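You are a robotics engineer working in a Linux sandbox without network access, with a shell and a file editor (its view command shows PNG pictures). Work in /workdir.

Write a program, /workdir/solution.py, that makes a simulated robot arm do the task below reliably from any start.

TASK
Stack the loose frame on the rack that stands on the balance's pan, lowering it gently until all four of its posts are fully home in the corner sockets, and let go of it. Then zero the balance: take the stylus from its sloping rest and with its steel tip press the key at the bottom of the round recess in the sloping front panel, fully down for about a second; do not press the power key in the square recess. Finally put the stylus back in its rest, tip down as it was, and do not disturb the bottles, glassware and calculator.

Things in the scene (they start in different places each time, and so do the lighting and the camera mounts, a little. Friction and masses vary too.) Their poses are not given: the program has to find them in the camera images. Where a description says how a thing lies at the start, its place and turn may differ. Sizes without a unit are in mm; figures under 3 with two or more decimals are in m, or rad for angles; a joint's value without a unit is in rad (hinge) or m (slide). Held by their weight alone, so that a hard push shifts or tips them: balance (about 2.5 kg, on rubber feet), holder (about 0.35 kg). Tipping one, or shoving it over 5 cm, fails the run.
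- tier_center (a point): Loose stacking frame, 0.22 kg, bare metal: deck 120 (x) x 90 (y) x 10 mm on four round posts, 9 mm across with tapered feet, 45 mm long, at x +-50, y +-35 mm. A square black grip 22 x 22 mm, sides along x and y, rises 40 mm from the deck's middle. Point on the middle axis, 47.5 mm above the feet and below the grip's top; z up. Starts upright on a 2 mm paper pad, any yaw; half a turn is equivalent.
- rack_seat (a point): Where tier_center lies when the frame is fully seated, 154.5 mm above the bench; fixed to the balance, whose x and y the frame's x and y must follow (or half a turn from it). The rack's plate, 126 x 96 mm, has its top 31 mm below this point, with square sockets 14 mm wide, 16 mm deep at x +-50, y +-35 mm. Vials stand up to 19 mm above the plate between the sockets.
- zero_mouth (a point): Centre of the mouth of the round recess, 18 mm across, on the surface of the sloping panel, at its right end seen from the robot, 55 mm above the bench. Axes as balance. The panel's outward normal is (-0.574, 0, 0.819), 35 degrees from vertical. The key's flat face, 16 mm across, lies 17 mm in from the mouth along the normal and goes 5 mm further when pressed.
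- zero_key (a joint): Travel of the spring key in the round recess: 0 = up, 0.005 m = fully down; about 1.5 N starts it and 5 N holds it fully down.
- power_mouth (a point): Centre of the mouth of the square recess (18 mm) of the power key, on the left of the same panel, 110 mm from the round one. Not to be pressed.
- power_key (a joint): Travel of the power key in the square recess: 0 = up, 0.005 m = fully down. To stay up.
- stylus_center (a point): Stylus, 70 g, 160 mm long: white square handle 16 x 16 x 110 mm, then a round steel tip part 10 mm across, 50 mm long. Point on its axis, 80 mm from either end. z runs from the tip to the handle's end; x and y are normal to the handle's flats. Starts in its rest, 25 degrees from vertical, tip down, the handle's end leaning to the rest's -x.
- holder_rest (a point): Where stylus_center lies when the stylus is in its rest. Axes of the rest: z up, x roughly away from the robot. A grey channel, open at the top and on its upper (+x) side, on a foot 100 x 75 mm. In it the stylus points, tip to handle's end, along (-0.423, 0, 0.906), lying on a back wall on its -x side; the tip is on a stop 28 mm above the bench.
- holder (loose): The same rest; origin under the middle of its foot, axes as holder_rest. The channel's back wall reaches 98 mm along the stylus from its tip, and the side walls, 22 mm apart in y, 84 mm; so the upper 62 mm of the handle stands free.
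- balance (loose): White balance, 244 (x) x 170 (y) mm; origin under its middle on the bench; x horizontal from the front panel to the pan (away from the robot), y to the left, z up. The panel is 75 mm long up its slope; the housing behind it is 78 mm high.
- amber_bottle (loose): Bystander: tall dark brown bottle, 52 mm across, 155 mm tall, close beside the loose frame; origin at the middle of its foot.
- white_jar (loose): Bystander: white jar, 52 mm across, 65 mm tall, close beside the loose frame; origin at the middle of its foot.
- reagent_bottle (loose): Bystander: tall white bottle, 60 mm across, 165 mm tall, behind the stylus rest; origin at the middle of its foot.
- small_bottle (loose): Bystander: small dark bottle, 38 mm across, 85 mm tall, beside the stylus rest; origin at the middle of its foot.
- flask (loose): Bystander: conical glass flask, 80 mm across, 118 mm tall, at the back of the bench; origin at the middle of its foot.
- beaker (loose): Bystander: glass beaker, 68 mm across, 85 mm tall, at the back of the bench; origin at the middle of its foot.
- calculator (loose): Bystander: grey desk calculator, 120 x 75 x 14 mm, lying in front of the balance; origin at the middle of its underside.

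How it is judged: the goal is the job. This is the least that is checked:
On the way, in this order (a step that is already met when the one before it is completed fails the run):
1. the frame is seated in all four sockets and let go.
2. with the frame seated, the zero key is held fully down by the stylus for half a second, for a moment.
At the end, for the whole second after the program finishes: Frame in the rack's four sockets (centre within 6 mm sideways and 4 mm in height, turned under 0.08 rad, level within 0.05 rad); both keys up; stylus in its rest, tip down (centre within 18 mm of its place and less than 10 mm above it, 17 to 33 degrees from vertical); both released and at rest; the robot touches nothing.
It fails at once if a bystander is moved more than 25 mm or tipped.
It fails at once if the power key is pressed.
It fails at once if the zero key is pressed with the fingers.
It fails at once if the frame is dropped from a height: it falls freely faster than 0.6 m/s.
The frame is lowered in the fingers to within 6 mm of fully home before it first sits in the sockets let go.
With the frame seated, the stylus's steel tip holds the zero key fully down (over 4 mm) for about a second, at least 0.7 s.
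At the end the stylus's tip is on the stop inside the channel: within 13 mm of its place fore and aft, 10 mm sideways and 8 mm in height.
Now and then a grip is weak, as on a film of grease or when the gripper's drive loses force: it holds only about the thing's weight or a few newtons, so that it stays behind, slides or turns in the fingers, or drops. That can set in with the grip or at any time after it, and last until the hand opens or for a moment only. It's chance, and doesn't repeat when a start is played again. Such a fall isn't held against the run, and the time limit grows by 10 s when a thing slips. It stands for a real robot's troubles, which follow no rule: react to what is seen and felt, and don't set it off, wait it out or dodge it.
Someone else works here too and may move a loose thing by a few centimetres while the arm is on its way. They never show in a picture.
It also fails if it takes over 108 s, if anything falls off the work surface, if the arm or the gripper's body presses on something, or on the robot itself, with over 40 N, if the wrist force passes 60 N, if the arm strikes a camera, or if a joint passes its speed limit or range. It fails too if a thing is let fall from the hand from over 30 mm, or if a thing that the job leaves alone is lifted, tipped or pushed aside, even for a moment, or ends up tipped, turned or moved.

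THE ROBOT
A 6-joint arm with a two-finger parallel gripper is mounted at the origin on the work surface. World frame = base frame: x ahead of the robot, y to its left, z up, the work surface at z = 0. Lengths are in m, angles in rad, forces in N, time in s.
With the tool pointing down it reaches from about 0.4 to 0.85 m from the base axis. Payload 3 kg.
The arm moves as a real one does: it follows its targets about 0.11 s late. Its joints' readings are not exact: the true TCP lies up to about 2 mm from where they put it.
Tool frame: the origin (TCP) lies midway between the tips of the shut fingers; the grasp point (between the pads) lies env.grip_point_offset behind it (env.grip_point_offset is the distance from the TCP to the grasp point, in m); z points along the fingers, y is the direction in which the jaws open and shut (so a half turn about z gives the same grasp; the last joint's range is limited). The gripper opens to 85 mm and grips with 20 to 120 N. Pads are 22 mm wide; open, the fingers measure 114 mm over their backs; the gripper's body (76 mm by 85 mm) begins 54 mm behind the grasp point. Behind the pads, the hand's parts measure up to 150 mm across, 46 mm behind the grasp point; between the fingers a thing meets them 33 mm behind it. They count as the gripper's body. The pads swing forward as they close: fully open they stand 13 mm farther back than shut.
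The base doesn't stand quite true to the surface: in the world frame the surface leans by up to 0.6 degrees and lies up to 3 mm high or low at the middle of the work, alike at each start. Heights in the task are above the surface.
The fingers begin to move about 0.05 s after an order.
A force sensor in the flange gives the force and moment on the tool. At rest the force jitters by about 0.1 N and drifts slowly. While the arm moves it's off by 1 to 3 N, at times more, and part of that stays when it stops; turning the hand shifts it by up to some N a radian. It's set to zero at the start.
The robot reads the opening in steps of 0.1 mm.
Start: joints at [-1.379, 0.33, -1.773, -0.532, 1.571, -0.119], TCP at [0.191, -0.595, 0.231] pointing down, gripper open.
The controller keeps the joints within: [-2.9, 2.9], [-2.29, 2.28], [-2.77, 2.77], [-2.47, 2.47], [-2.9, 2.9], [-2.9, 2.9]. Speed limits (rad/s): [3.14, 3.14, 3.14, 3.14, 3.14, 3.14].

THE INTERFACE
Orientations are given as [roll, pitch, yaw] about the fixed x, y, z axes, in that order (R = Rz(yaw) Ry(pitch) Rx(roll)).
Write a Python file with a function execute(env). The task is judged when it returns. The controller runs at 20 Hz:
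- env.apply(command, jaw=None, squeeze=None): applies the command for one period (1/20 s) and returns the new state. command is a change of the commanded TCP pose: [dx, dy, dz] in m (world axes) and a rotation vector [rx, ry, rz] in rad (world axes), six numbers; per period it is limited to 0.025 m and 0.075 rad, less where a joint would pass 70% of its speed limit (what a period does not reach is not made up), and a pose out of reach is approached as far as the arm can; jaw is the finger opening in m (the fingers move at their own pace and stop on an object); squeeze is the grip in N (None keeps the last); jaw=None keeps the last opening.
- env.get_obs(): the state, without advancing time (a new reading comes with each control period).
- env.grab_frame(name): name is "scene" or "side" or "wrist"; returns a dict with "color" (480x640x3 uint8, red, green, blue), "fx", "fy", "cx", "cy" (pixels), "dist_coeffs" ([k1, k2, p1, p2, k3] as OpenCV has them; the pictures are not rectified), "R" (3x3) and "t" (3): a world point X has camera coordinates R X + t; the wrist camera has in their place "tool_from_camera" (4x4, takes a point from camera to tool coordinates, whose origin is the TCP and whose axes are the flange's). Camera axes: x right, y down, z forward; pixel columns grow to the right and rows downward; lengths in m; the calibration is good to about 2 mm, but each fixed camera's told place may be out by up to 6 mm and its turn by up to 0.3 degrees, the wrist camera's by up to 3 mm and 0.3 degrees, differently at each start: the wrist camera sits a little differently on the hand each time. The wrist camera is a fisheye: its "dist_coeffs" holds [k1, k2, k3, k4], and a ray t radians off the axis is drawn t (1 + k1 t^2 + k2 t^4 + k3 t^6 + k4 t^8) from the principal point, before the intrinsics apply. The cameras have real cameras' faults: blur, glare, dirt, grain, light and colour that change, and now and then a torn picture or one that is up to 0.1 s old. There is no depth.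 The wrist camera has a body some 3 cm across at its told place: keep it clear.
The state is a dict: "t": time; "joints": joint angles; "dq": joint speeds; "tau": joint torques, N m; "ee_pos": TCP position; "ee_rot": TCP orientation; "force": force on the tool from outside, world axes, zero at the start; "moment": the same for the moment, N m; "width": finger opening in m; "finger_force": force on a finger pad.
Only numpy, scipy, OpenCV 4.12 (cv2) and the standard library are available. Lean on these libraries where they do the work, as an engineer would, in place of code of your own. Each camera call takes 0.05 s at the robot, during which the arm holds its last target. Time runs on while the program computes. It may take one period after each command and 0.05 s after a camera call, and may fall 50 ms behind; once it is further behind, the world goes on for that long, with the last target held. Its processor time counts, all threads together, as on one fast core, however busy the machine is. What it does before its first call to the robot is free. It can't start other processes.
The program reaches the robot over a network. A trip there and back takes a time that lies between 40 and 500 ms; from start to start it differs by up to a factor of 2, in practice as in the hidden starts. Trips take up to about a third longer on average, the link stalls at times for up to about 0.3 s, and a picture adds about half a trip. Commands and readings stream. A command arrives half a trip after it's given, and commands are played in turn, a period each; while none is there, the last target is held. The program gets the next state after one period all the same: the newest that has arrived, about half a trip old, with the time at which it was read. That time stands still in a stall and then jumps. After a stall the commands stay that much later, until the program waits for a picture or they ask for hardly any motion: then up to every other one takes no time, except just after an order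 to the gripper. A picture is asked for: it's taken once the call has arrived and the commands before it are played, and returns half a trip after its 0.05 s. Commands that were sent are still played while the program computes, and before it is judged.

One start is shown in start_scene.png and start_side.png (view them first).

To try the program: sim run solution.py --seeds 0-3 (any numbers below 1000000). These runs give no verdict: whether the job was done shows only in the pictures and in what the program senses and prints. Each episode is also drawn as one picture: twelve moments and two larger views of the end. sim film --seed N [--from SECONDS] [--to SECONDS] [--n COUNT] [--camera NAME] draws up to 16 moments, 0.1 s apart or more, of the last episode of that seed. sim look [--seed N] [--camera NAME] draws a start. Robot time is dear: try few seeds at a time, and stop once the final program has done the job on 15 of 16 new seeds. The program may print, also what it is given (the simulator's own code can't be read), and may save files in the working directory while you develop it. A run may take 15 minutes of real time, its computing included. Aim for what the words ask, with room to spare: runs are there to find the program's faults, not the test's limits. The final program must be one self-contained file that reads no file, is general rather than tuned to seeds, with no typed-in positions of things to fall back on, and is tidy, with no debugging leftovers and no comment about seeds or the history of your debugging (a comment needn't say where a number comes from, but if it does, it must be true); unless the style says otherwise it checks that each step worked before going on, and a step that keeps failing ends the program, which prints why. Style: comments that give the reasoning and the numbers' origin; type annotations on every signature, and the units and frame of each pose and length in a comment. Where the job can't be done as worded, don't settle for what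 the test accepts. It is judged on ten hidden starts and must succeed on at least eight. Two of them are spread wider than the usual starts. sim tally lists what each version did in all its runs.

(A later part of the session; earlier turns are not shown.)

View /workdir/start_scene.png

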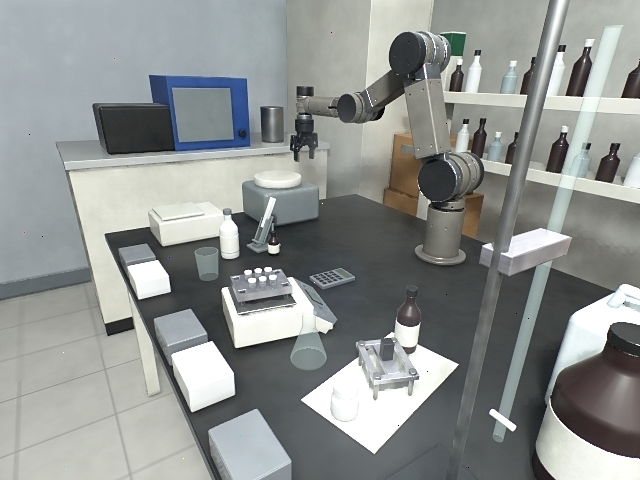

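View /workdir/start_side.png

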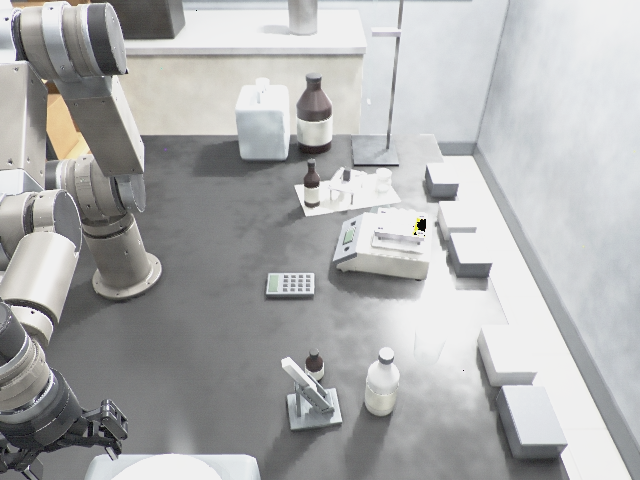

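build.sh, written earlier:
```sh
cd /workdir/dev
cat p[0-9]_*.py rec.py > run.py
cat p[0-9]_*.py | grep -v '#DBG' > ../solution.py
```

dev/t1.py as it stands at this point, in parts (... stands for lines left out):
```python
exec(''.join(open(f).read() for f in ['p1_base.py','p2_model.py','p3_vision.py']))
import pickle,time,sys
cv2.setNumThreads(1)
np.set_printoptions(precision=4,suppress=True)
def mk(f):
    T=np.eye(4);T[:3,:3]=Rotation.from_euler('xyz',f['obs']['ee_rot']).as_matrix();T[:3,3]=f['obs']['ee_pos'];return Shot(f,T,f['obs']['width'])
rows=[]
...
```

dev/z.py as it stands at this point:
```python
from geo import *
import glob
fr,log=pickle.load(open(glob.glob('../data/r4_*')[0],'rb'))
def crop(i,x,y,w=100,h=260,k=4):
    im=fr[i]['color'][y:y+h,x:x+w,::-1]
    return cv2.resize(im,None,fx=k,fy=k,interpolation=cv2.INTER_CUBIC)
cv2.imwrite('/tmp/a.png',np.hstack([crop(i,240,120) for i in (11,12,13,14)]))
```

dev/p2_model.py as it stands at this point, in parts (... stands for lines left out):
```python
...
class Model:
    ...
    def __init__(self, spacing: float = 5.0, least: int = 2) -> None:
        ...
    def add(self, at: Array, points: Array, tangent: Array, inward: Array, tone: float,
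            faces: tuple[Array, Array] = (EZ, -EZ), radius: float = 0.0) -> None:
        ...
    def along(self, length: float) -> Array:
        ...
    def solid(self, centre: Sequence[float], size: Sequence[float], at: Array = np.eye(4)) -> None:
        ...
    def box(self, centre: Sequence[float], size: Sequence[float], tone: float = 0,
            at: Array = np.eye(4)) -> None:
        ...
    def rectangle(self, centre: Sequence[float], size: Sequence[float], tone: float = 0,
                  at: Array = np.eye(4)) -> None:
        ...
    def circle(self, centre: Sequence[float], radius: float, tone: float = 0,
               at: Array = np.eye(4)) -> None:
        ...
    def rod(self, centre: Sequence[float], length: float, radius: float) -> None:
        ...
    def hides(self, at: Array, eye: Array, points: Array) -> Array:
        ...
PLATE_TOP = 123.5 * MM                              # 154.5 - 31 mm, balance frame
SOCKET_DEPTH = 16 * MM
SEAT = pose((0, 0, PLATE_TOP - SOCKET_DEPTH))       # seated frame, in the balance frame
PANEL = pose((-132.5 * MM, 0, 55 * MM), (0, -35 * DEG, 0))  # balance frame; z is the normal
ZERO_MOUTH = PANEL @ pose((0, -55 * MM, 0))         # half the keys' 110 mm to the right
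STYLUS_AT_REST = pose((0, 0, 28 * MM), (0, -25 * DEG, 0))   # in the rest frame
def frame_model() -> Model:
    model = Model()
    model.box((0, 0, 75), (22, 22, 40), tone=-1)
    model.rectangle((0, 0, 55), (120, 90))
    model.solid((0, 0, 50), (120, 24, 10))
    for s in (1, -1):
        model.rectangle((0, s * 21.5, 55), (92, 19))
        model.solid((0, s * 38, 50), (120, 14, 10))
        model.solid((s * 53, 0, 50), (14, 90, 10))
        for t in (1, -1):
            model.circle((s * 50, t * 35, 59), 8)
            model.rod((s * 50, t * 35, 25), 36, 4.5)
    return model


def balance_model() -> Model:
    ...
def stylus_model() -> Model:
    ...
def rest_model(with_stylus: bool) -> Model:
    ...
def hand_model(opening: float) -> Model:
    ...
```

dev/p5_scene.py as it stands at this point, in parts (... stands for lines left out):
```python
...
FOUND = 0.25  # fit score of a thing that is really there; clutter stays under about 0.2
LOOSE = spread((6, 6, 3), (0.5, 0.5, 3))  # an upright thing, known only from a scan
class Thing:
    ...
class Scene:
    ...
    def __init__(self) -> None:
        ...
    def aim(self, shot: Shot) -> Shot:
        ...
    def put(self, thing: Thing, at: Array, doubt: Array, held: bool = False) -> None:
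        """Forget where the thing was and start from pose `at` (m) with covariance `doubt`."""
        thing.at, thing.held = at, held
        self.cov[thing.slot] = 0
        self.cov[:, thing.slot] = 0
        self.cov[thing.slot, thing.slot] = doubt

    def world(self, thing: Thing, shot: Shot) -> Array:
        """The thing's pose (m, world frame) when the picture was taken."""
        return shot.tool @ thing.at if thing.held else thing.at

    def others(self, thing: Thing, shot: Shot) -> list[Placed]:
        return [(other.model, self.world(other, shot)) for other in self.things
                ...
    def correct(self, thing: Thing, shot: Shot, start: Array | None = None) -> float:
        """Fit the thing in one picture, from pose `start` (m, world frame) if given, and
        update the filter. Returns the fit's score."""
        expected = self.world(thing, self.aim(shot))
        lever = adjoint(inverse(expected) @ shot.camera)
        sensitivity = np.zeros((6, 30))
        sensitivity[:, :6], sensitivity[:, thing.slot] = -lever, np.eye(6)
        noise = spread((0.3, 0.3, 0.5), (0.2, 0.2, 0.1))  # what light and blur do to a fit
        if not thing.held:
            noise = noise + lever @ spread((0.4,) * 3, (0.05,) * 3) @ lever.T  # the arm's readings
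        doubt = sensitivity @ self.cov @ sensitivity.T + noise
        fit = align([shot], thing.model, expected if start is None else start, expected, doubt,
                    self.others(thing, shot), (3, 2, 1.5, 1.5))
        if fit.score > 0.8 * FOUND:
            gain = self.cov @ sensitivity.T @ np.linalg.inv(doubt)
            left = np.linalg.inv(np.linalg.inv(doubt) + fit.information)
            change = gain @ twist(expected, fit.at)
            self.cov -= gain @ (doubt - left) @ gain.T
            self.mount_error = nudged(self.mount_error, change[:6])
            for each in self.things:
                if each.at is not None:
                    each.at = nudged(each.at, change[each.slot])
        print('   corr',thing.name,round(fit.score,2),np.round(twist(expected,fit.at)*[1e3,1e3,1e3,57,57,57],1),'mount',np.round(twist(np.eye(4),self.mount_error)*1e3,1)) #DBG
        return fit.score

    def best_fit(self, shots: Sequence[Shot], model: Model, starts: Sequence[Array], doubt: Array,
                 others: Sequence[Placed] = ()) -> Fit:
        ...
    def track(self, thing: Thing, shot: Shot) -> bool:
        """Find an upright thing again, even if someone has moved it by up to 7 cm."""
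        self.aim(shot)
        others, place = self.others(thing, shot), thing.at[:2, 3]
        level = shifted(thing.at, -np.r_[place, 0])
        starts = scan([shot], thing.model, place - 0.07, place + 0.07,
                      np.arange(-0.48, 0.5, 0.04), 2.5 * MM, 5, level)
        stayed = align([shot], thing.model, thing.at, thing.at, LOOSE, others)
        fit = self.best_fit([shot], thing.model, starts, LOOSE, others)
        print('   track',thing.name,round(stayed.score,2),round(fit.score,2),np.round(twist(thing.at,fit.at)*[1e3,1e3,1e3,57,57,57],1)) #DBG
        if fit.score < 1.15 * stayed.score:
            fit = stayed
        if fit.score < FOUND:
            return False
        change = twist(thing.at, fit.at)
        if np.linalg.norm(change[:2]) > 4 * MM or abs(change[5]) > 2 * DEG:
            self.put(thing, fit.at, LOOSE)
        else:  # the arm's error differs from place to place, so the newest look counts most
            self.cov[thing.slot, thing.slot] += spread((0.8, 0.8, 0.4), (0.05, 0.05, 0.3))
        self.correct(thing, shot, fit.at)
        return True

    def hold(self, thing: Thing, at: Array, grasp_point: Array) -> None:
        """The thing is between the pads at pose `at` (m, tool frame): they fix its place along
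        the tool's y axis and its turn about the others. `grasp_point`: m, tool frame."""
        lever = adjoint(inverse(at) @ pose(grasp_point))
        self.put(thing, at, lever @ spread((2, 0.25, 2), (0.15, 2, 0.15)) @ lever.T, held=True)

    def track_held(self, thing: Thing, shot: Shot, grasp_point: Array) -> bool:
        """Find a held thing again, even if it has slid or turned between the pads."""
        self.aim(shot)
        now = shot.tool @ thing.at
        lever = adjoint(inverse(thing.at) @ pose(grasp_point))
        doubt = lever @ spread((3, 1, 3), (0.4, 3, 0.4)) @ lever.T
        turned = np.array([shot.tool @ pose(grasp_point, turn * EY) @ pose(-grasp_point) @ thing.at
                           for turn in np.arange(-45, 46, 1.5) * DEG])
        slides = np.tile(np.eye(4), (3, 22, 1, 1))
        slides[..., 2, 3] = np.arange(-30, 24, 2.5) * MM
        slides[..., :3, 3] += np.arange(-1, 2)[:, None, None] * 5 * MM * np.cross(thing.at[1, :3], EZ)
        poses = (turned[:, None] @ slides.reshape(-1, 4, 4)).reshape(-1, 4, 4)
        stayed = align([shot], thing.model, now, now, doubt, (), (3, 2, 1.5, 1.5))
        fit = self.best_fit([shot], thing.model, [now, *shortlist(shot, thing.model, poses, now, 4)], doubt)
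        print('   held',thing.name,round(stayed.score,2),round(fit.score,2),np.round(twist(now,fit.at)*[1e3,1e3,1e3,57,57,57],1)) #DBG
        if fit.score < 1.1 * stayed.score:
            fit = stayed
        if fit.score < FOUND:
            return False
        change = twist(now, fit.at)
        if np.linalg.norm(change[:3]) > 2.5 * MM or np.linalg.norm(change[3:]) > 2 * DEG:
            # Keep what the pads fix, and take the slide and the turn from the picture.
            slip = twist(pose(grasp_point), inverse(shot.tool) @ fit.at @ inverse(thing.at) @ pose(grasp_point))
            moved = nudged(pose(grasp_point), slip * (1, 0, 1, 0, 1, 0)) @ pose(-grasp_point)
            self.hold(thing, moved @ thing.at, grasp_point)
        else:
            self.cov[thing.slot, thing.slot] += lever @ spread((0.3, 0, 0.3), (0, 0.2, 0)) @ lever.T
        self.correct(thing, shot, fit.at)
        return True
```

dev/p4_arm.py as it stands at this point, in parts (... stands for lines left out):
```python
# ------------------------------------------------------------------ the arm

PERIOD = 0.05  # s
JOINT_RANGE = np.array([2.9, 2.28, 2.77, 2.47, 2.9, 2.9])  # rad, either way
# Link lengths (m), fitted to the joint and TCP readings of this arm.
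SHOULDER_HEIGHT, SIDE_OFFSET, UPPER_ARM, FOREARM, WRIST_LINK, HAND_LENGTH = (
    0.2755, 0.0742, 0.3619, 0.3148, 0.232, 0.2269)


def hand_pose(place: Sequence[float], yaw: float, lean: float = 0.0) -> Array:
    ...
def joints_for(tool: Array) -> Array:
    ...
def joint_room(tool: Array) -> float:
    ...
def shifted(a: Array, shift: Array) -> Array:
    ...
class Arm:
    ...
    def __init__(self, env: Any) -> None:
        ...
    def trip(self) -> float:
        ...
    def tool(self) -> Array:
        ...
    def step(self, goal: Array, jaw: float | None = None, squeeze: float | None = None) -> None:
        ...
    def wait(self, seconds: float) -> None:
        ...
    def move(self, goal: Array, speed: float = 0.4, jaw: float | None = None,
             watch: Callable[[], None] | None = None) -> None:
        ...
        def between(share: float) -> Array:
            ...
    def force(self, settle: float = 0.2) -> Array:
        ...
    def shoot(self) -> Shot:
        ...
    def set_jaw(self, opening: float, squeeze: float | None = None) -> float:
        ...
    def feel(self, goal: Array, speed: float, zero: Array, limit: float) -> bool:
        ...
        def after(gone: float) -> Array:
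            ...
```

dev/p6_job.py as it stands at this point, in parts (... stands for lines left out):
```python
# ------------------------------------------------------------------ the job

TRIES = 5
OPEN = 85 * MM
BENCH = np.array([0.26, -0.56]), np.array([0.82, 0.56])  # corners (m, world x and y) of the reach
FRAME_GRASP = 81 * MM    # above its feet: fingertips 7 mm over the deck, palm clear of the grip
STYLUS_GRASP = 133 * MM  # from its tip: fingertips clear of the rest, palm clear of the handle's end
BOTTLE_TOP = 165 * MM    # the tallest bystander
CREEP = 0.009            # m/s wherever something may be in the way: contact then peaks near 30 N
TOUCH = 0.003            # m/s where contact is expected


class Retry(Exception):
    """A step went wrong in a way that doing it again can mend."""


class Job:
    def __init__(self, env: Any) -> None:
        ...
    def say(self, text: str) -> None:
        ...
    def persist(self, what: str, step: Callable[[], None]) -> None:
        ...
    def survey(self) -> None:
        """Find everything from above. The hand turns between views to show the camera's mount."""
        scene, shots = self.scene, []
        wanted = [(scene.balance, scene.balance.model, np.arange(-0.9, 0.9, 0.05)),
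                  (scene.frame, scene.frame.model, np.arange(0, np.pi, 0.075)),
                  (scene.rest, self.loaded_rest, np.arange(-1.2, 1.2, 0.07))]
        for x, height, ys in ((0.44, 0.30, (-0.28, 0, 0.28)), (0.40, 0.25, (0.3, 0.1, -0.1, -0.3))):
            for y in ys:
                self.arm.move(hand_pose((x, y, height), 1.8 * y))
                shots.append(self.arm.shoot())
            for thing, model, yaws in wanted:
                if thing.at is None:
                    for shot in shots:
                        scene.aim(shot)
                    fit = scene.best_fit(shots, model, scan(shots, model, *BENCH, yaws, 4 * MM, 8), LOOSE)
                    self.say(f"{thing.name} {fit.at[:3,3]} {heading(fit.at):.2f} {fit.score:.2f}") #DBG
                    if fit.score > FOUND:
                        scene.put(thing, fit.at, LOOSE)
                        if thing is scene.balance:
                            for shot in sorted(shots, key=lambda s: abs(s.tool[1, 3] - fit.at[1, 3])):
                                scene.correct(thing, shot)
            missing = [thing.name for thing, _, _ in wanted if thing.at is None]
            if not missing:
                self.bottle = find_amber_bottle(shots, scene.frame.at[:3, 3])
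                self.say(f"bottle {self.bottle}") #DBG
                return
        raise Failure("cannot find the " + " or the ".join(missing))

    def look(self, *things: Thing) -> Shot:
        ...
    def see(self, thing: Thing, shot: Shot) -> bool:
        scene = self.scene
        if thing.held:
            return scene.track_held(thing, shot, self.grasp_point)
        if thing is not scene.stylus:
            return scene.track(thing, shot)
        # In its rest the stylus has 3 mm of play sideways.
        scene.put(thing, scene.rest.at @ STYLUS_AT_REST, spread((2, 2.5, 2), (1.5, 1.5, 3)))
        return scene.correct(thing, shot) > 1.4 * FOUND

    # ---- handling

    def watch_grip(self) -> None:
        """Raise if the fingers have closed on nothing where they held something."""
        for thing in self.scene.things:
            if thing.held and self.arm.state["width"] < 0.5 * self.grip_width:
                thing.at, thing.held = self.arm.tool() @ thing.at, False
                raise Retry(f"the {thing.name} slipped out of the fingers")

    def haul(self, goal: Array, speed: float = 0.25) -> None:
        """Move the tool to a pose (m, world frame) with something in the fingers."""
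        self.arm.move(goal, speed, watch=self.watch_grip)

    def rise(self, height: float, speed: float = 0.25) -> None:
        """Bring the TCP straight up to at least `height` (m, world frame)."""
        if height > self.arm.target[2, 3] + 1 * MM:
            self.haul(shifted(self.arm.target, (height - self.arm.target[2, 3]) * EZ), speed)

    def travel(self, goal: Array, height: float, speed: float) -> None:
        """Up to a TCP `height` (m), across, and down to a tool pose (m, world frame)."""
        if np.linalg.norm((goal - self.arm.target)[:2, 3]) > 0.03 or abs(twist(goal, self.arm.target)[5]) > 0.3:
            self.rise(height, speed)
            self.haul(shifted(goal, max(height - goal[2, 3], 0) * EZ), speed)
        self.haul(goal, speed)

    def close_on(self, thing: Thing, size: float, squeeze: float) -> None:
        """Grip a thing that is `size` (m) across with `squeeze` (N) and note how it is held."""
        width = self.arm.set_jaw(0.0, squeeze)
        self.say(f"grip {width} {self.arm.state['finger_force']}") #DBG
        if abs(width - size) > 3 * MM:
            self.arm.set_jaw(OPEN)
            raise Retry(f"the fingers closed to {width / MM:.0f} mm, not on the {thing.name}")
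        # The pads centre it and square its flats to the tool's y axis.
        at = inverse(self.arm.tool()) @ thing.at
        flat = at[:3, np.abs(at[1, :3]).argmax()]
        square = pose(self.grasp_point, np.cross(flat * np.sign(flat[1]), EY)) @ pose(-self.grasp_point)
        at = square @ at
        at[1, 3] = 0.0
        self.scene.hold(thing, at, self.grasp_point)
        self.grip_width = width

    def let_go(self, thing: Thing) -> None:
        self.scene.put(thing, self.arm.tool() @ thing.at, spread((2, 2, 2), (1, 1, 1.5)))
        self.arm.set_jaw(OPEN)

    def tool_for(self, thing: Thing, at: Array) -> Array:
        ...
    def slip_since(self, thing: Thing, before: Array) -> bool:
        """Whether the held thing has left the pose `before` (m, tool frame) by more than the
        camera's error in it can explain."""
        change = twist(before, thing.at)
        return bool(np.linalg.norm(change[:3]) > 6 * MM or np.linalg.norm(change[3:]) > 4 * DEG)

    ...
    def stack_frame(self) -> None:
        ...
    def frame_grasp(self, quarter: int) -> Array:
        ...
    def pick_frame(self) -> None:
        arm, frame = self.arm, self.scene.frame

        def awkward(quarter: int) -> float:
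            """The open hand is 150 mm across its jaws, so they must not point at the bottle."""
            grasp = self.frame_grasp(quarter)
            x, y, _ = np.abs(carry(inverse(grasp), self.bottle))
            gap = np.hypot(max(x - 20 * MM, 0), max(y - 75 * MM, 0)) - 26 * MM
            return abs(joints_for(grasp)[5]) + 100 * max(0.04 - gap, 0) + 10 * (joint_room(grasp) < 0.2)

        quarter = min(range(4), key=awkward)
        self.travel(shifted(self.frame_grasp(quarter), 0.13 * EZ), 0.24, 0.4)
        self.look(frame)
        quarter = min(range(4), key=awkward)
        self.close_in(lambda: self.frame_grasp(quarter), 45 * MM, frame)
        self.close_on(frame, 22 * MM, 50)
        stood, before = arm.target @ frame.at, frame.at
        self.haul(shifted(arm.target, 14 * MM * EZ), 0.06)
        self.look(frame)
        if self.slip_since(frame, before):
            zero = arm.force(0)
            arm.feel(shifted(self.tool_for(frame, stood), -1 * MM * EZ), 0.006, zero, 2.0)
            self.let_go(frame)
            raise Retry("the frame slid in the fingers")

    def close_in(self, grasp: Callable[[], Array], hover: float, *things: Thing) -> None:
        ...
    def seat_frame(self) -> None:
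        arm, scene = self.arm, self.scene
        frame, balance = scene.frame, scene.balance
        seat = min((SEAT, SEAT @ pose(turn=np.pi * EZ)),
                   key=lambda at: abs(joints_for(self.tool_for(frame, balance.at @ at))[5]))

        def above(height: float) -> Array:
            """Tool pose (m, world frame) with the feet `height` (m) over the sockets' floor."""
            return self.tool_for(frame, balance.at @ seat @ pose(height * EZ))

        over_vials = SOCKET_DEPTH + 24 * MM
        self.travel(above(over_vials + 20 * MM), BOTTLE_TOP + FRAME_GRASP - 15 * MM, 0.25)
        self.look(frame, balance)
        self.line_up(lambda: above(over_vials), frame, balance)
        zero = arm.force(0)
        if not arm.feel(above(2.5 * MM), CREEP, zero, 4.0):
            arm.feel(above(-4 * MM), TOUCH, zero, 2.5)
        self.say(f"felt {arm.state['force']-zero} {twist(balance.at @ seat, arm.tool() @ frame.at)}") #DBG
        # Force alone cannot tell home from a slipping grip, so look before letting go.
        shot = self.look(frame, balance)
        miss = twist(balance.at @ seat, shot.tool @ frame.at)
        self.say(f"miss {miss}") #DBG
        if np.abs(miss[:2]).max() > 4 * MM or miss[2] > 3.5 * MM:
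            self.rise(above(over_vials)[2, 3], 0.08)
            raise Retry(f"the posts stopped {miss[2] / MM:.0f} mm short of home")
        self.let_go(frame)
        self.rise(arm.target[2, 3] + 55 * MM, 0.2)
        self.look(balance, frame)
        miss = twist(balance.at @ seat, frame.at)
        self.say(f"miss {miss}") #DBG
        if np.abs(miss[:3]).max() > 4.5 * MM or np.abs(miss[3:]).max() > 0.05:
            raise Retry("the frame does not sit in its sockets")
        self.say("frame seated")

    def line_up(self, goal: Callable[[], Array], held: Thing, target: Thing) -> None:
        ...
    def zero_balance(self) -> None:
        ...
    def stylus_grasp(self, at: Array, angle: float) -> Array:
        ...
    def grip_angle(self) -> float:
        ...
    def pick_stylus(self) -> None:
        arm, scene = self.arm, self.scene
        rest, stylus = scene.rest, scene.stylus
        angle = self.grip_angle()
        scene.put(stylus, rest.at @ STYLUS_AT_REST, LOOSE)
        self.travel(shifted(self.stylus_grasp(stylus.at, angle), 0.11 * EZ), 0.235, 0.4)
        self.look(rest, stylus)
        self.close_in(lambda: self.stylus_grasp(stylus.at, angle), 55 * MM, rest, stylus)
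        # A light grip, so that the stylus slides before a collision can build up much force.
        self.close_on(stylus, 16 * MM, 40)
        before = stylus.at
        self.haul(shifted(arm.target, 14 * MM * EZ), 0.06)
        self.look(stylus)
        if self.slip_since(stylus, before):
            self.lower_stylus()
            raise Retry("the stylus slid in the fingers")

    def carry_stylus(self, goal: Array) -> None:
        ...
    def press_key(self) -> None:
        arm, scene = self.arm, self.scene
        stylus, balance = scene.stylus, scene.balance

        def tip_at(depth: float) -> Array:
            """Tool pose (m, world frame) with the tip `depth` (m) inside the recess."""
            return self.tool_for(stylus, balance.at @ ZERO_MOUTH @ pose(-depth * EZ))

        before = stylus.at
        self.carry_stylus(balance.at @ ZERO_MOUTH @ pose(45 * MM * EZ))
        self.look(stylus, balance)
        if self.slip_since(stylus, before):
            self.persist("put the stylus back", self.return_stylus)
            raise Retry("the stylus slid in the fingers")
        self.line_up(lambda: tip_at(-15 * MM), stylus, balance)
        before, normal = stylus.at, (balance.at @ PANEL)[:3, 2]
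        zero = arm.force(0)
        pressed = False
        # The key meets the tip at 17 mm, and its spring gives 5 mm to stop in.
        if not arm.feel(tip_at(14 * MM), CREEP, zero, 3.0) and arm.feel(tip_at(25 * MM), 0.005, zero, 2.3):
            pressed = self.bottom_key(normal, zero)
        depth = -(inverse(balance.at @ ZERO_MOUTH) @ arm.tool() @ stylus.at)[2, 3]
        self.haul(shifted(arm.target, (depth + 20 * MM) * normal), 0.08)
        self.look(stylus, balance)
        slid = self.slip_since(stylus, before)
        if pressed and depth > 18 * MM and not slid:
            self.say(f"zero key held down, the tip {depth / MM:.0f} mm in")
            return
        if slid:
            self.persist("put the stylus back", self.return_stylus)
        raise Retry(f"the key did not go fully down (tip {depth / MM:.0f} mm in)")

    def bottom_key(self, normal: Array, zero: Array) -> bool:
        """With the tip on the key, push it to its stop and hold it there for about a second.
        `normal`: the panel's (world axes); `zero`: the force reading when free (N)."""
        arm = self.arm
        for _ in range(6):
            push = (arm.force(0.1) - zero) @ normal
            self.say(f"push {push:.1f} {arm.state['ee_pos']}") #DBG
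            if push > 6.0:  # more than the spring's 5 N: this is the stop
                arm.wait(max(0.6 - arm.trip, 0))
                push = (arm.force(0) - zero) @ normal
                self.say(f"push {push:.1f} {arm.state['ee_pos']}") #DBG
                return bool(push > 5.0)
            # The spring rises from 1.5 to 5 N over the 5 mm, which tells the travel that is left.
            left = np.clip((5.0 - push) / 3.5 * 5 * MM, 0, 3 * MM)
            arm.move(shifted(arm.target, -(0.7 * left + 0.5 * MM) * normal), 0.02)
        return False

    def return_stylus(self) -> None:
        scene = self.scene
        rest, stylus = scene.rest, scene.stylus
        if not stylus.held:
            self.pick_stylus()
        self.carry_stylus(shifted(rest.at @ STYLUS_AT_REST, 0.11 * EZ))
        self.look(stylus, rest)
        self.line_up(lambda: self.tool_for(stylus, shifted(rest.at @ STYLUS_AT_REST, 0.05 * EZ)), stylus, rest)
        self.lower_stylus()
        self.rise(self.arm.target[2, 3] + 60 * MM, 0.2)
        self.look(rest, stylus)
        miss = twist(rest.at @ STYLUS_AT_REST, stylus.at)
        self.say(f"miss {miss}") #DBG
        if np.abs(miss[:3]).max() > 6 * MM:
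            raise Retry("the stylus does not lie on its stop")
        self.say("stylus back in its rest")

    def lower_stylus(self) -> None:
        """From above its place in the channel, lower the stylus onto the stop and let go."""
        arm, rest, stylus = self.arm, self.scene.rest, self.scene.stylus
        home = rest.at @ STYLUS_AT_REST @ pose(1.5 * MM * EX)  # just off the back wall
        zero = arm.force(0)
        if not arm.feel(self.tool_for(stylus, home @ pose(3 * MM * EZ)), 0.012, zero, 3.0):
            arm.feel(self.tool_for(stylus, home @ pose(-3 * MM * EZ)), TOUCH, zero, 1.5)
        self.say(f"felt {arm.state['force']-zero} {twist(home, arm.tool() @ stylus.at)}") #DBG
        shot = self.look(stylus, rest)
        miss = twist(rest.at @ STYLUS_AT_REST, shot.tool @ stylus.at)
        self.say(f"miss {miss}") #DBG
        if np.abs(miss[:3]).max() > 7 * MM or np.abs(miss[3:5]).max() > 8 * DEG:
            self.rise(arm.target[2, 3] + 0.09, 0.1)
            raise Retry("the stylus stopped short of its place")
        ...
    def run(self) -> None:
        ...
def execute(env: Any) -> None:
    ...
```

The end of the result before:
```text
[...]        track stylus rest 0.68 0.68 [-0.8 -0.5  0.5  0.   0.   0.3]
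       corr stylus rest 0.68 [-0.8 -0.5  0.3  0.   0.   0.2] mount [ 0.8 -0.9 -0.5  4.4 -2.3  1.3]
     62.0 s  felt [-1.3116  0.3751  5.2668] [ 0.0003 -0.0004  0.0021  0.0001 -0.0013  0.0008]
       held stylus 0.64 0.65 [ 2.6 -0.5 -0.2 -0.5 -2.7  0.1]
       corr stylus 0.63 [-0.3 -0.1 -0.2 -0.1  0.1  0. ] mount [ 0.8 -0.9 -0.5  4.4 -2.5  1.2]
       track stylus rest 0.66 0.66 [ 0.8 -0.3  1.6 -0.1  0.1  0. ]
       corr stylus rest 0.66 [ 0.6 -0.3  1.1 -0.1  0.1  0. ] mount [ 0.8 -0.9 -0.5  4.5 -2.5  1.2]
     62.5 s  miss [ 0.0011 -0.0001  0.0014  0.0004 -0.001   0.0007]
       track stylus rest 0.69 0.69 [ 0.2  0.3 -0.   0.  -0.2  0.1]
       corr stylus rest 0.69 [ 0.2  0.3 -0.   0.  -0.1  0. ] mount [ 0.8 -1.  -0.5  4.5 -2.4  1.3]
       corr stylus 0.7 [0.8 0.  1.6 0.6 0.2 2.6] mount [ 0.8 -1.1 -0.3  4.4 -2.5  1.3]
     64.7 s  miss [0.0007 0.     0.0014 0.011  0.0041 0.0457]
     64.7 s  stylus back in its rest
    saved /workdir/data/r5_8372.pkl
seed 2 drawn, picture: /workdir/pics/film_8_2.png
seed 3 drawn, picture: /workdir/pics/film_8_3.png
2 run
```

```bash
cd /workdir/dev; cat > ov.py <<'E'
exec(''.join(open(f).read() for f in ['p1_base.py','p2_model.py','p3_vision.py']))
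import pickle,glob,sys
np.set_printoptions(precision=4,suppress=True)
def mk(f):
    T=np.eye(4);T[:3,:3]=Rotation.from_euler('xyz',f['obs']['ee_rot']).as_matrix();T[:3,3]=f['obs']['ee_pos'];return Shot(f,T,f['obs']['width'])
tiles=[]
m=frame_model()
for r,i,z in ((6,4,.002),(6,5,.002),(6,13,.1075),(5,4,.002),(5,5,.002),(5,10,.1075)):
    f=pickle.load(open(glob.glob(f'../data/r{r}_*')[0],'rb'))[0][i];s=mk(f);c=s.tool[:2,3]
    D=spread((6,6,3),(.5,.5,3))
    ft=max((align([s],m,a,a,D) for a in scan([s],m,c-.03,c+.03,np.arange(0,np.pi,.04),.0025,4,pose((0,0,z)))),key=lambda f:f.score);print(ft.at[:3,3],ft.at[:3,2],ft.score)
    uv=outline(s,m,ft.at,[]).pixel
    c=np.clip((uv.min(0)+uv.max(0))/2-100,0,[440,280]).astype(int);im=cv2.resize(f['color'][c[1]:c[1]+200,c[0]:c[0]+200,::-1],None,fx=3.2,fy=3.2,interpolation=cv2.INTER_CUBIC)
    for p in uv: cv2.circle(im,tuple(np.round((p-c+.5)*3.2-.5).astype(int)),1,(0,0,255),-1)
    tiles.append(im)
cv2.imwrite('/tmp/a.png',np.vstack([np.hstack(tiles[i:i+3]) for i in (0,3)]))
E
python3 ov.py
```

View /tmp/a.png

```text
[ 0.581  -0.2966 -0.0024] [-0.0036 -0.0041  1.    ] 0.5257762802198549
[ 0.5819 -0.2968 -0.0015] [-0.0022 -0.0039  1.    ] 0.4696326023771976
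[ 0.5939 -0.0241  0.107 ] [-0.0004  0.0034  1.    ] 0.5835128771436889
[ 0.5602 -0.2875  0.0014] [ 0.0046 -0.0079  1.    ] 0.5606792963360003
[ 0.5614 -0.2886  0.0028] [-0.0032  0.0003  1.    ] 0.4245303509617098
[0.5511 0.1011 0.1073] [ 0.0026 -0.004   1.    ] 0.48064564531938736
```

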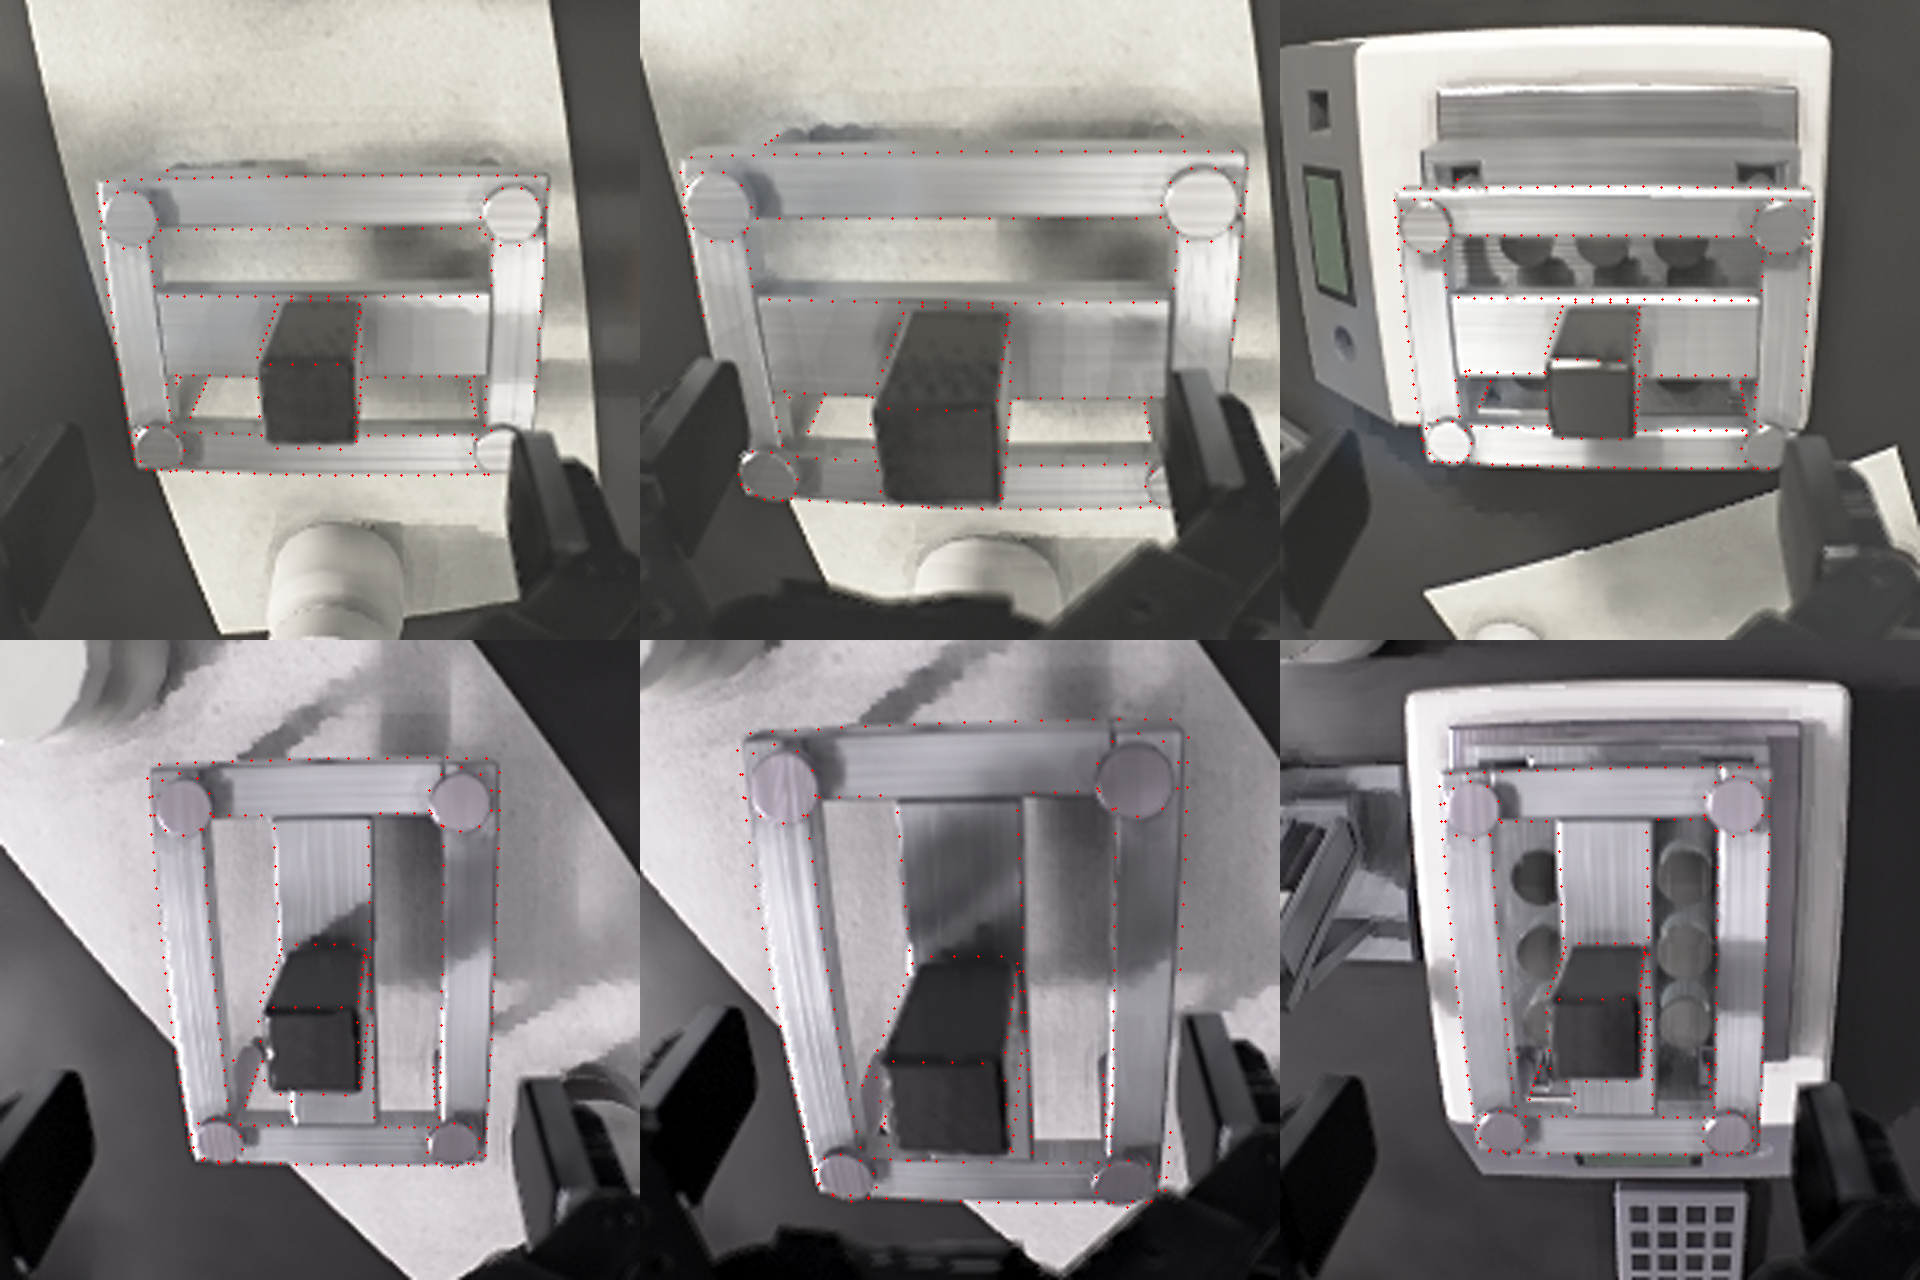

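```bash
cd /workdir/dev; python3 - <<'E'
s=open('p2_model.py').read()
s=s.replace('''    model.rectangle((0, 0, 55), (120, 90))
''','''    for z in (45, 55):
        model.rectangle((0, 0, z), (120, 90))
''').replace('''        model.rectangle((0, s * 21.5, 55), (92, 19))
''','''        for z in (45, 55):
            model.rectangle((0, s * 21.5, z), (92.5, 19))
''').replace("(-3","(-3")
open('p2_model.py','w').write(s)

s=open('p5_scene.py').read()
a=s.index('    def put(');b=s.index('    def world(')
s=s[:a]+'''    def put(self, thing: Thing, at: Array, doubt: Array, on: Thing | None = None) -> None:
        """Forget where the thing was and start from pose `at` (m, world frame) with covariance
        `doubt`, which is relative to the thing that it is `on`, if any."""
        link = np.zeros((6, 30))
        if on is not None:
            link[:, on.slot] = adjoint(inverse(at) @ on.at)
        thing.at, thing.held = at, False
        self.rewrite(thing, link, doubt)

    def rewrite(self, thing: Thing, link: Array, doubt: Array) -> None:
        """Make the thing's error `link` (6x30) times the filter's, plus covariance `doubt`."""
        change = np.eye(30)
        change[thing.slot] = link
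        self.cov = change @ self.cov @ change.T
        self.cov[thing.slot, thing.slot] += doubt

    def stand(self, thing: Thing, near: Array, height: float) -> None:
        """Put a thing upright, `height` (m) over the bench, at the place and yaw of pose `near`
        (m, world frame). The balance, being the largest thing, shows best how the bench lies."""
        local = inverse(self.balance.at) @ near
        at = self.balance.at @ pose((*local[:2, 3], height), heading(local) * EZ)
        self.put(thing, at, spread((6, 6, 1), (0.15, 0.15, 3)), on=self.balance)

'''+s[b:]
s=s.replace("spread((0.3, 0.3, 0.5), (0.2, 0.2, 0.1))  # what light and blur do to a fit","spread((0.4, 0.4, 0.4), (0.6, 0.6, 0.15))  # what light and blur do to a fit\n        sight = np.r_[carry(inverse(expected), shot.camera[:3, 3]), 0, 0, 0]\n        noise = noise + 0.01 ** 2 * np.outer(sight, sight)  # and to its size, hence its distance")
a=s.index("        change = twist(thing.at, fit.at)\n        if np.linalg.norm(change[:2]) > 4");b=s.index("    def track_held(")
s=s[:a]+'''        # Slide the fit along the line of sight to the known height: a move does not change that.
        eye, change = carry(inverse(thing.at), shot.camera[:3, 3]), twist(thing.at, fit.at)
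        change[:3] -= eye * change[2] / eye[2]
        if np.linalg.norm(change[:2]) > 4 * MM or abs(change[5]) > 2 * DEG:
            thing.at = nudged(thing.at, change * (1, 1, 0, 0, 0, 1))
            self.cov[thing.slot, thing.slot] += spread((6, 6, 0.2), (0, 0, 3))
        else:  # the arm's error differs from place to place, so the newest look counts most
            self.cov[thing.slot, thing.slot] += spread((0.7, 0.7, 0.2), (0.02, 0.02, 0.2))
        self.correct(thing, shot, fit.at)
        return True

    def hold(self, thing: Thing, at: Array, grasp_point: Array, play: float) -> None:
        """The thing is between the pads at pose `at` (m, tool frame). They fix its place along
        the tool's y axis and its turn about the others; for the rest it may have slid by `play`
        mm and turned by `play` degrees. `grasp_point`: m, tool frame."""
        lever = adjoint(inverse(at) @ pose(grasp_point))
        link = np.zeros((6, 30))
        link[:, thing.slot] = lever @ np.diag((1, 0, 1, 0, 1, 0)) @ np.linalg.inv(lever)
        thing.at, thing.held = at, True
        self.rewrite(thing, link, lever @ spread((play, 0.25, play), (0.15, play, 0.15)) @ lever.T)

'''+s[b:]
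s=s.replace("self.hold(thing, moved @ thing.at, grasp_point)","self.hold(thing, moved @ thing.at, grasp_point, 3)")
s=s.replace("spread((0.3, 0, 0.3), (0, 0.2, 0))","spread((0.2, 0, 0.2), (0, 0.1, 0))")
s=s.replace("        if np.linalg.norm(change[:3]) > 2.5 * MM or np.linalg.norm(change[3:]) > 2 * DEG:","        if np.linalg.norm(change[:3]) > 3.5 * MM or np.linalg.norm(change[3:]) > 2.5 * DEG:")
s=s.replace("        stayed = align([shot], thing.model, now, now, doubt, (), (3, 2, 1.5, 1.5))","        stayed = align([shot], thing.model, now, now, doubt / 9, (), (3, 2, 1.5, 1.5))")
import re
s=re.sub(r"        print\('   corr'.*\n","        print('   corr',thing.name,round(fit.score,2),np.round(twist(expected,fit.at)*[1e3,1e3,1e3,57,57,57],1),'mount',np.round(twist(np.eye(4),self.mount_error)*1e3,1)) #DBG\n",s)
open('p5_scene.py','w').write(s)

s=open('p4_arm.py').read()
s=s.rstrip()+'''

    def insert(self, near: Array, far: Array, zero: Array, limit: float) -> bool:
        """Creep to tool pose `near` and more slowly on to `far` (m, world frame) until a force of
        `limit` (N over the reading `zero`) stops the tool; True if one did. A push that comes
        mostly from the side is a wall or a chamfer, and the tool gives way to it."""
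        direction = (far - near)[:3, 3] / np.linalg.norm((far - near)[:3, 3])
        aside, yields = np.zeros(3), 0
        for goal, speed in ((near, CREEP), (far, TOUCH)):
            while self.feel(shifted(goal, aside), speed, zero, limit):
                force = self.state["force"] - zero
                sideways = force - (force @ direction) * direction
                print('   stop',force,(self.tool()-far)[:3,3]) #DBG
                if yields == 4 or np.linalg.norm(sideways) < 0.8 * abs(force @ direction):
                    return True
                give = 1 * MM * sideways / np.linalg.norm(sideways)
                aside, yields = aside + give, yields + 1
                self.move(shifted(self.target, give - 0.5 * MM * direction))
                self.wait(self.trip + 0.15)
        return False


'''
s=s.replace('''JOINT_RANGE =''','''CREEP = 0.009  # m/s wherever something may be in the way
TOUCH = 0.0025  # m/s where contact is expected
JOINT_RANGE =''',1)
open('p4_arm.py','w').write(s)

s=open('p6_job.py').read()
s=re.sub(r"CREEP = .*\nTOUCH = .*\n","",s)
a=s.index("        scene, shots = self.scene, []");b=s.index("    def look(")
s=s[:a]+'''        scene = self.scene
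        wanted = [(scene.balance, scene.balance.model, np.arange(-0.9, 0.9, 0.05)),
                  (scene.frame, scene.frame.model, np.arange(0, np.pi, 0.075)),
                  (scene.rest, self.loaded_rest, np.arange(-1.2, 1.2, 0.07))]
        found: dict[str, Array] = {}
        for x, height, ys in ((0.44, 0.30, (-0.28, 0, 0.28)), (0.40, 0.25, (0.3, 0.1, -0.1, -0.3))):
            shots = []
            for y in ys:
                self.arm.move(hand_pose((x, y, height), 1.8 * y))
                shots.append(self.arm.shoot())
            for thing, model, yaws in wanted:
                fit = scene.best_fit(shots, model, scan(shots, model, *BENCH, yaws, 4 * MM, 8), LOOSE)
                self.say(f"{thing.name} {fit.at[:3,3]} {heading(fit.at):.2f} {fit.score:.2f}") #DBG
                if fit.score > FOUND:
                    found[thing.name] = fit.at
            if len(found) == len(wanted):
                break
        else:
            raise Failure("cannot find the " + " or the ".join(t.name for t, _, _ in wanted if t.name not in found))
        at = found[scene.balance.name]
        scene.put(scene.balance, pose((*at[:2, 3], 0), heading(at) * EZ), spread((6, 6, 2.5), (0.35, 0.35, 3)))
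        scene.stand(scene.frame, found[scene.frame.name], PAD)
        scene.stand(scene.rest, found[scene.rest.name], 0.0)
        for shot in shots:
            for thing in (scene.balance, scene.frame):
                if abs(shot.tool[1, 3] - thing.at[1, 3]) < 0.37:
                    scene.track(thing, shot)
        self.bottle = find_amber_bottle(shots, scene.frame.at[:3, 3])
        self.say(f"bottle {self.bottle} {scene.balance.at[:3,2:].T}") #DBG

'''+s[b:]
s=s.replace("BOTTLE_TOP =","PAD = 2 * MM             # the paper under the loose frame\nBOTTLE_TOP =",1)
s=s.replace("scene.put(thing, scene.rest.at @ STYLUS_AT_REST, spread((2, 2.5, 2), (1.5, 1.5, 3)))","scene.put(thing, scene.rest.at @ STYLUS_AT_REST, spread((1.5, 2, 1.5), (1, 0.7, 0.7)), on=scene.rest)")
s=s.replace("def close_on(self, thing: Thing, size: float, squeeze: float) -> None:","def close_on(self, thing: Thing, size: float, squeeze: float, play: float) -> None:")
s=s.replace('''and note how it is held."""''','''and note how it is held;
        closing may shift it by `play` (mm and degrees)."""''')
s=s.replace("self.scene.hold(thing, at, self.grasp_point)","self.scene.hold(thing, at, self.grasp_point, play)")
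s=s.replace("22 * MM, 50)","22 * MM, 50, 0.4)").replace("16 * MM, 40)","16 * MM, 40, 2.0)")
s=s.replace('''        self.scene.put(thing, self.arm.tool() @ thing.at, spread((2, 2, 2), (1, 1, 1.5)))
''','''        self.scene.put(thing, self.arm.tool() @ thing.at, spread((2, 2, 1.5), (0.5, 0.5, 1.5)))
''')
s=s.replace('''        if not arm.feel(above(2.5 * MM), CREEP, zero, 4.0):
            arm.feel(above(-4 * MM), TOUCH, zero, 2.5)
''','''        arm.insert(above(2.5 * MM), above(-5 * MM), zero, 3.0)
''')
s=s.replace("np.abs(miss[:2]).max() > 4 * MM or miss[2] > 3.5 * MM","np.abs(miss[:2]).max() > 5 * MM or miss[2] > 4 * MM")
s=s.replace("np.abs(miss[:3]).max() > 4.5 * MM or","np.abs(miss[:3]).max() > 6 * MM or")
s=s.replace("return bool(np.linalg.norm(change[:3]) > 6 * MM or np.linalg.norm(change[3:]) > 4 * DEG)","return bool(abs(change[2]) > 5 * MM or np.linalg.norm(change[3:]) > 6 * DEG)")
a=s.index("        pressed = False\n");b=s.index("        depth = -(inverse")
s=s[:a]+'''        # The key meets the tip at 17 mm and its spring takes 5 N, so 6.5 N means its stop.
        pressed = (arm.insert(tip_at(17 * MM), tip_at(27 * MM), zero, 6.5)
                   and self.keep_pressed(normal, zero))
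'''+s[b:]
a=s.index("    def bottom_key(");b=s.index("    def return_stylus(")
s=s[:a]+'''    def keep_pressed(self, normal: Array, zero: Array) -> bool:
        """Hold the key on its stop; False if the force lets up. `normal`: the panel's (world
        axes); `zero`: the force reading when free (N). The readings are a trip behind the
        commands, so the key is down for a trip longer than they show: about a second."""
        arm, began, pushes = self.arm, self.arm.state["t"], []
        while arm.state["t"] - began < max(0.95 - arm.trip, 0.6):
            pushes.append((arm.state["force"] - zero) @ normal)
            arm.step(arm.target)
        self.say(f"push {np.round(pushes,1)}") #DBG
        return bool(min(pushes) > 4.5)  # the spring alone gives 4.3 N at 4 mm

'''+s[b:]
open('p6_job.py','w').write(s)
E
sh build.sh; cd ..; sim run dev/run.py --seeds 0,1,4,5 > /tmp/o.txt; grep -v '   corr\|   track\|   held' /tmp/o.txt
```

```text
seed 0: ran (81.71 s, 5.28 s of it while the program computed)
  peaks (forces smoothed over 0.04 s; joint_speed as a share of its limit): {'wrist_N': 23.61, 'joint_speed': 0.55}
  printed:
      5.4 s  balance [ 0.6037 -0.1446  0.0009] -0.21 0.41
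      5.4 s  frame [ 0.3911 -0.3071  0.0017] 1.29 0.30
      5.4 s  stylus rest [0.44   0.2464 0.0018] -0.36 0.47
      5.4 s  bottle [ 0.5231 -0.2916  0.    ] [[-0.0017 -0.0041  1.    ]
     [ 0.6044 -0.1453  0.0001]]
     14.3 s  grip 0.021252 54.11364197731018
     18.0 s  stack the frame: the frame slid in the fingers
     23.4 s  grip 0.021252 52.40595817565918
       stop [-0.4417  0.2484  5.0709] [ 0.0001 -0.0007  0.0035]
     37.2 s  felt [-0.4417  0.2484  5.0709] [ 0.0004 -0.0007 -0.0015 -0.0013 -0.001  -0.0001]
     37.8 s  miss [ 0.0008 -0.0007 -0.0019 -0.0019 -0.0021 -0.002 ]
     40.0 s  miss [ 0.0003  0.0001 -0.0012  0.0024 -0.0015 -0.0007]
     40.0 s  frame seated
     46.9 s  grip 0.015318 43.64606201648712
       stop [-7.8753  1.1339 10.8269] [-0.0029  0.0003  0.0049]
     61.6 s  push [13.4 14.7 19.  20.5 23.7 24.  23.8 23.9 24.1 23.8 23.8 24.1 23.6 24.2 24.  23.7]
     63.2 s  zero key held down, the tip 22 mm in
     77.3 s  felt [-2.0621  0.8084  5.375 ] [ 0.0003 -0.0001  0.001  -0.0004 -0.0008 -0.0012]
     77.9 s  miss [ 0.0017 -0.0002  0.001   0.0015  0.0004  0.0015]
     80.2 s  miss [ 0.0009  0.0003  0.      0.0071 -0.0025 -0.0071]
     80.2 s  stylus back in its rest
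    saved /workdir/data/r10_12940.pkl
seed 1: ran (71.49 s, 5.0 s of it while the program computed)
  peaks (forces smoothed over 0.04 s; joint_speed as a share of its limit): {'wrist_N': 22.45, 'joint_speed': 0.53}
  printed:
      5.5 s  balance [0.5826 0.0342 0.0016] 0.20 0.61
      5.5 s  frame [ 0.5772 -0.2678  0.0027] 2.20 0.44
      5.5 s  stylus rest [0.4238 0.2035 0.0015] 0.02 0.59
      5.5 s  bottle [ 0.4513 -0.2811  0.    ] [[ 0.0011 -0.0046  1.    ]
     [ 0.5855  0.0338  0.0002]]
     14.7 s  grip 0.021252 53.14323663711548
       stop [-0.1848 -0.4075  4.6854] [ 0.0003 -0.0007  0.0048]
     28.3 s  felt [-0.1848 -0.4075  4.6854] [ 0.0002 -0.0008 -0.0002 -0.0017 -0.0008 -0.0012]
     28.9 s  miss [ 0.0004 -0.0011 -0.0004 -0.0042 -0.0017 -0.    ]
     31.1 s  miss [ 0.0011 -0.0007 -0.0004 -0.0025 -0.0036  0.003 ]
     31.1 s  frame seated
     37.9 s  grip 0.015456 44.019702672958374
       stop [-7.0234 -0.2675  9.9563] [-0.0022 -0.0008  0.004 ]
     52.5 s  push [12.1 15.3 17.2 20.3 23.4 23.6 23.6 23.4 23.5 23.4 23.5 23.5 23.1 23.3 23.4 23.1]
     54.1 s  zero key held down, the tip 23 mm in
     67.0 s  felt [-1.7485 -0.2633  4.2582] [ 0.0001 -0.0005  0.0009 -0.0007 -0.001   0.0004]
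     67.6 s  miss [ 0.0017 -0.0004  0.0006  0.0001 -0.0009  0.0016]
     70.0 s  miss [ 0.0005  0.0008  0.      0.002  -0.0108 -0.0085]
     70.0 s  stylus back in its rest
    saved /workdir/data/r9_12944.pkl
seed 4: ran (69.54 s, 4.84 s of it while the program computed)
  peaks (forces smoothed over 0.04 s; joint_speed as a share of its limit): {'wrist_N': 22.3, 'joint_speed': 0.57}
  printed:
      5.3 s  balance [ 0.6037  0.0673 -0.0024] -0.18 0.47
      5.3 s  frame [ 0.5445 -0.3866 -0.0018] 1.40 0.42
      5.3 s  stylus rest [ 0.4541  0.4001 -0.0042] 0.01 0.54
      5.3 s  bottle [ 0.6578 -0.406   0.    ] [[-0.0017 -0.0046  1.    ]
     [ 0.6062  0.0685 -0.0009]]
     14.4 s  grip 0.021252 53.538511991500854
       stop [-0.8648 -0.4016  4.8416] [ 0.0003 -0.0008  0.0046]
     28.0 s  felt [-0.8648 -0.4016  4.8416] [-0.0005  0.0006 -0.0004 -0.0014  0.0013 -0.0005]
     28.5 s  miss [-0.0005  0.0008 -0.0007  0.0007  0.0024 -0.0018]
     30.8 s  miss [-0.0003  0.0017 -0.0005  0.0059  0.0023 -0.0078]
     30.8 s  frame seated
     37.7 s  grip 0.016007999999999998 4.183158874511719
       stop [-6.1623  0.7887  9.1537] [-0.0026  0.0002  0.0045]
     52.2 s  push [11.1 14.4 17.5 21.  22.7 23.  23.1 22.8 22.7 22.7 23.  22.8 22.9 23.2 22.8 23.2]
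     53.7 s  zero key held down, the tip 22 mm in
     65.3 s  felt [-1.1577  0.4523  3.4017] [ 0.0005 -0.0005  0.0015 -0.0009 -0.0011 -0.0013]
     65.8 s  miss [ 0.0018 -0.0006  0.0013 -0.0008 -0.0013 -0.0012]
     68.1 s  miss [ 0.0002 -0.      0.0004  0.0028  0.001   0.0096]
     68.1 s  stylus back in its rest
    saved /workdir/data/r8_12942.pkl
seed 5: ran (65.35 s, 4.97 s of it while the program computed)
  peaks (forces smoothed over 0.04 s; joint_speed as a share of its limit): {'wrist_N': 21.61, 'joint_speed': 0.38}
  printed:
      5.3 s  balance [ 0.6152  0.0631 -0.0021] -0.10 0.57
      5.3 s  frame [ 0.4673  0.2629 -0.001 ] 2.76 0.46
      5.3 s  stylus rest [ 0.5131 -0.2558 -0.0039] -0.18 0.50
      5.3 s  bottle [0.3444 0.2799 0.    ] [[-0.0003 -0.0024  1.    ]
     [ 0.6163  0.0639 -0.0012]]
     13.4 s  grip 0.021252 53.41394484043121
       stop [-0.8218 -0.3489  4.4995] [ 0.0002 -0.0001  0.0039]
     25.9 s  felt [-0.8218 -0.3489  4.4995] [-0.0003  0.0001 -0.0011  0.0003  0.0021  0.0004]
     26.4 s  miss [-0.      0.0003 -0.0012  0.0004  0.0016 -0.0003]
     28.5 s  miss [-0.0003  0.0004 -0.0008  0.0008  0.0012 -0.003 ]
     28.5 s  frame seated
     34.7 s  grip 0.015456 44.162694811820984
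       stop [-6.5844  0.6108  9.2725] [-0.003  -0.      0.0049]
     48.4 s  push [11.4 12.4 17.8 20.5 21.7 22.3 22.5 22.2 22.5 22.4 22.4 22.6 22.7 22.6 22.2 22.5 22.4]
     49.9 s  zero key held down, the tip 22 mm in
     61.3 s  felt [-2.3514  0.8664  5.2574] [ 0.0002 -0.0002  0.0011 -0.0005 -0.0009 -0.0001]
     61.7 s  miss [ 0.0017 -0.0005  0.001  -0.0007 -0.002   0.0017]
     63.9 s  miss [ 0.0003  0.     -0.0001  0.0019 -0.0076 -0.002 ]
     63.9 s  stylus back in its rest
    saved /workdir/data/r7_12941.pkl
seed 0 drawn, picture: /workdir/pics/film_12_0.png
seed 1 drawn, picture: /workdir/pics/film_12_1.png
seed 4 drawn, picture: /workdir/pics/film_12_4.png
seed 5 drawn, picture: /workdir/pics/film_12_5.png
4 run
```

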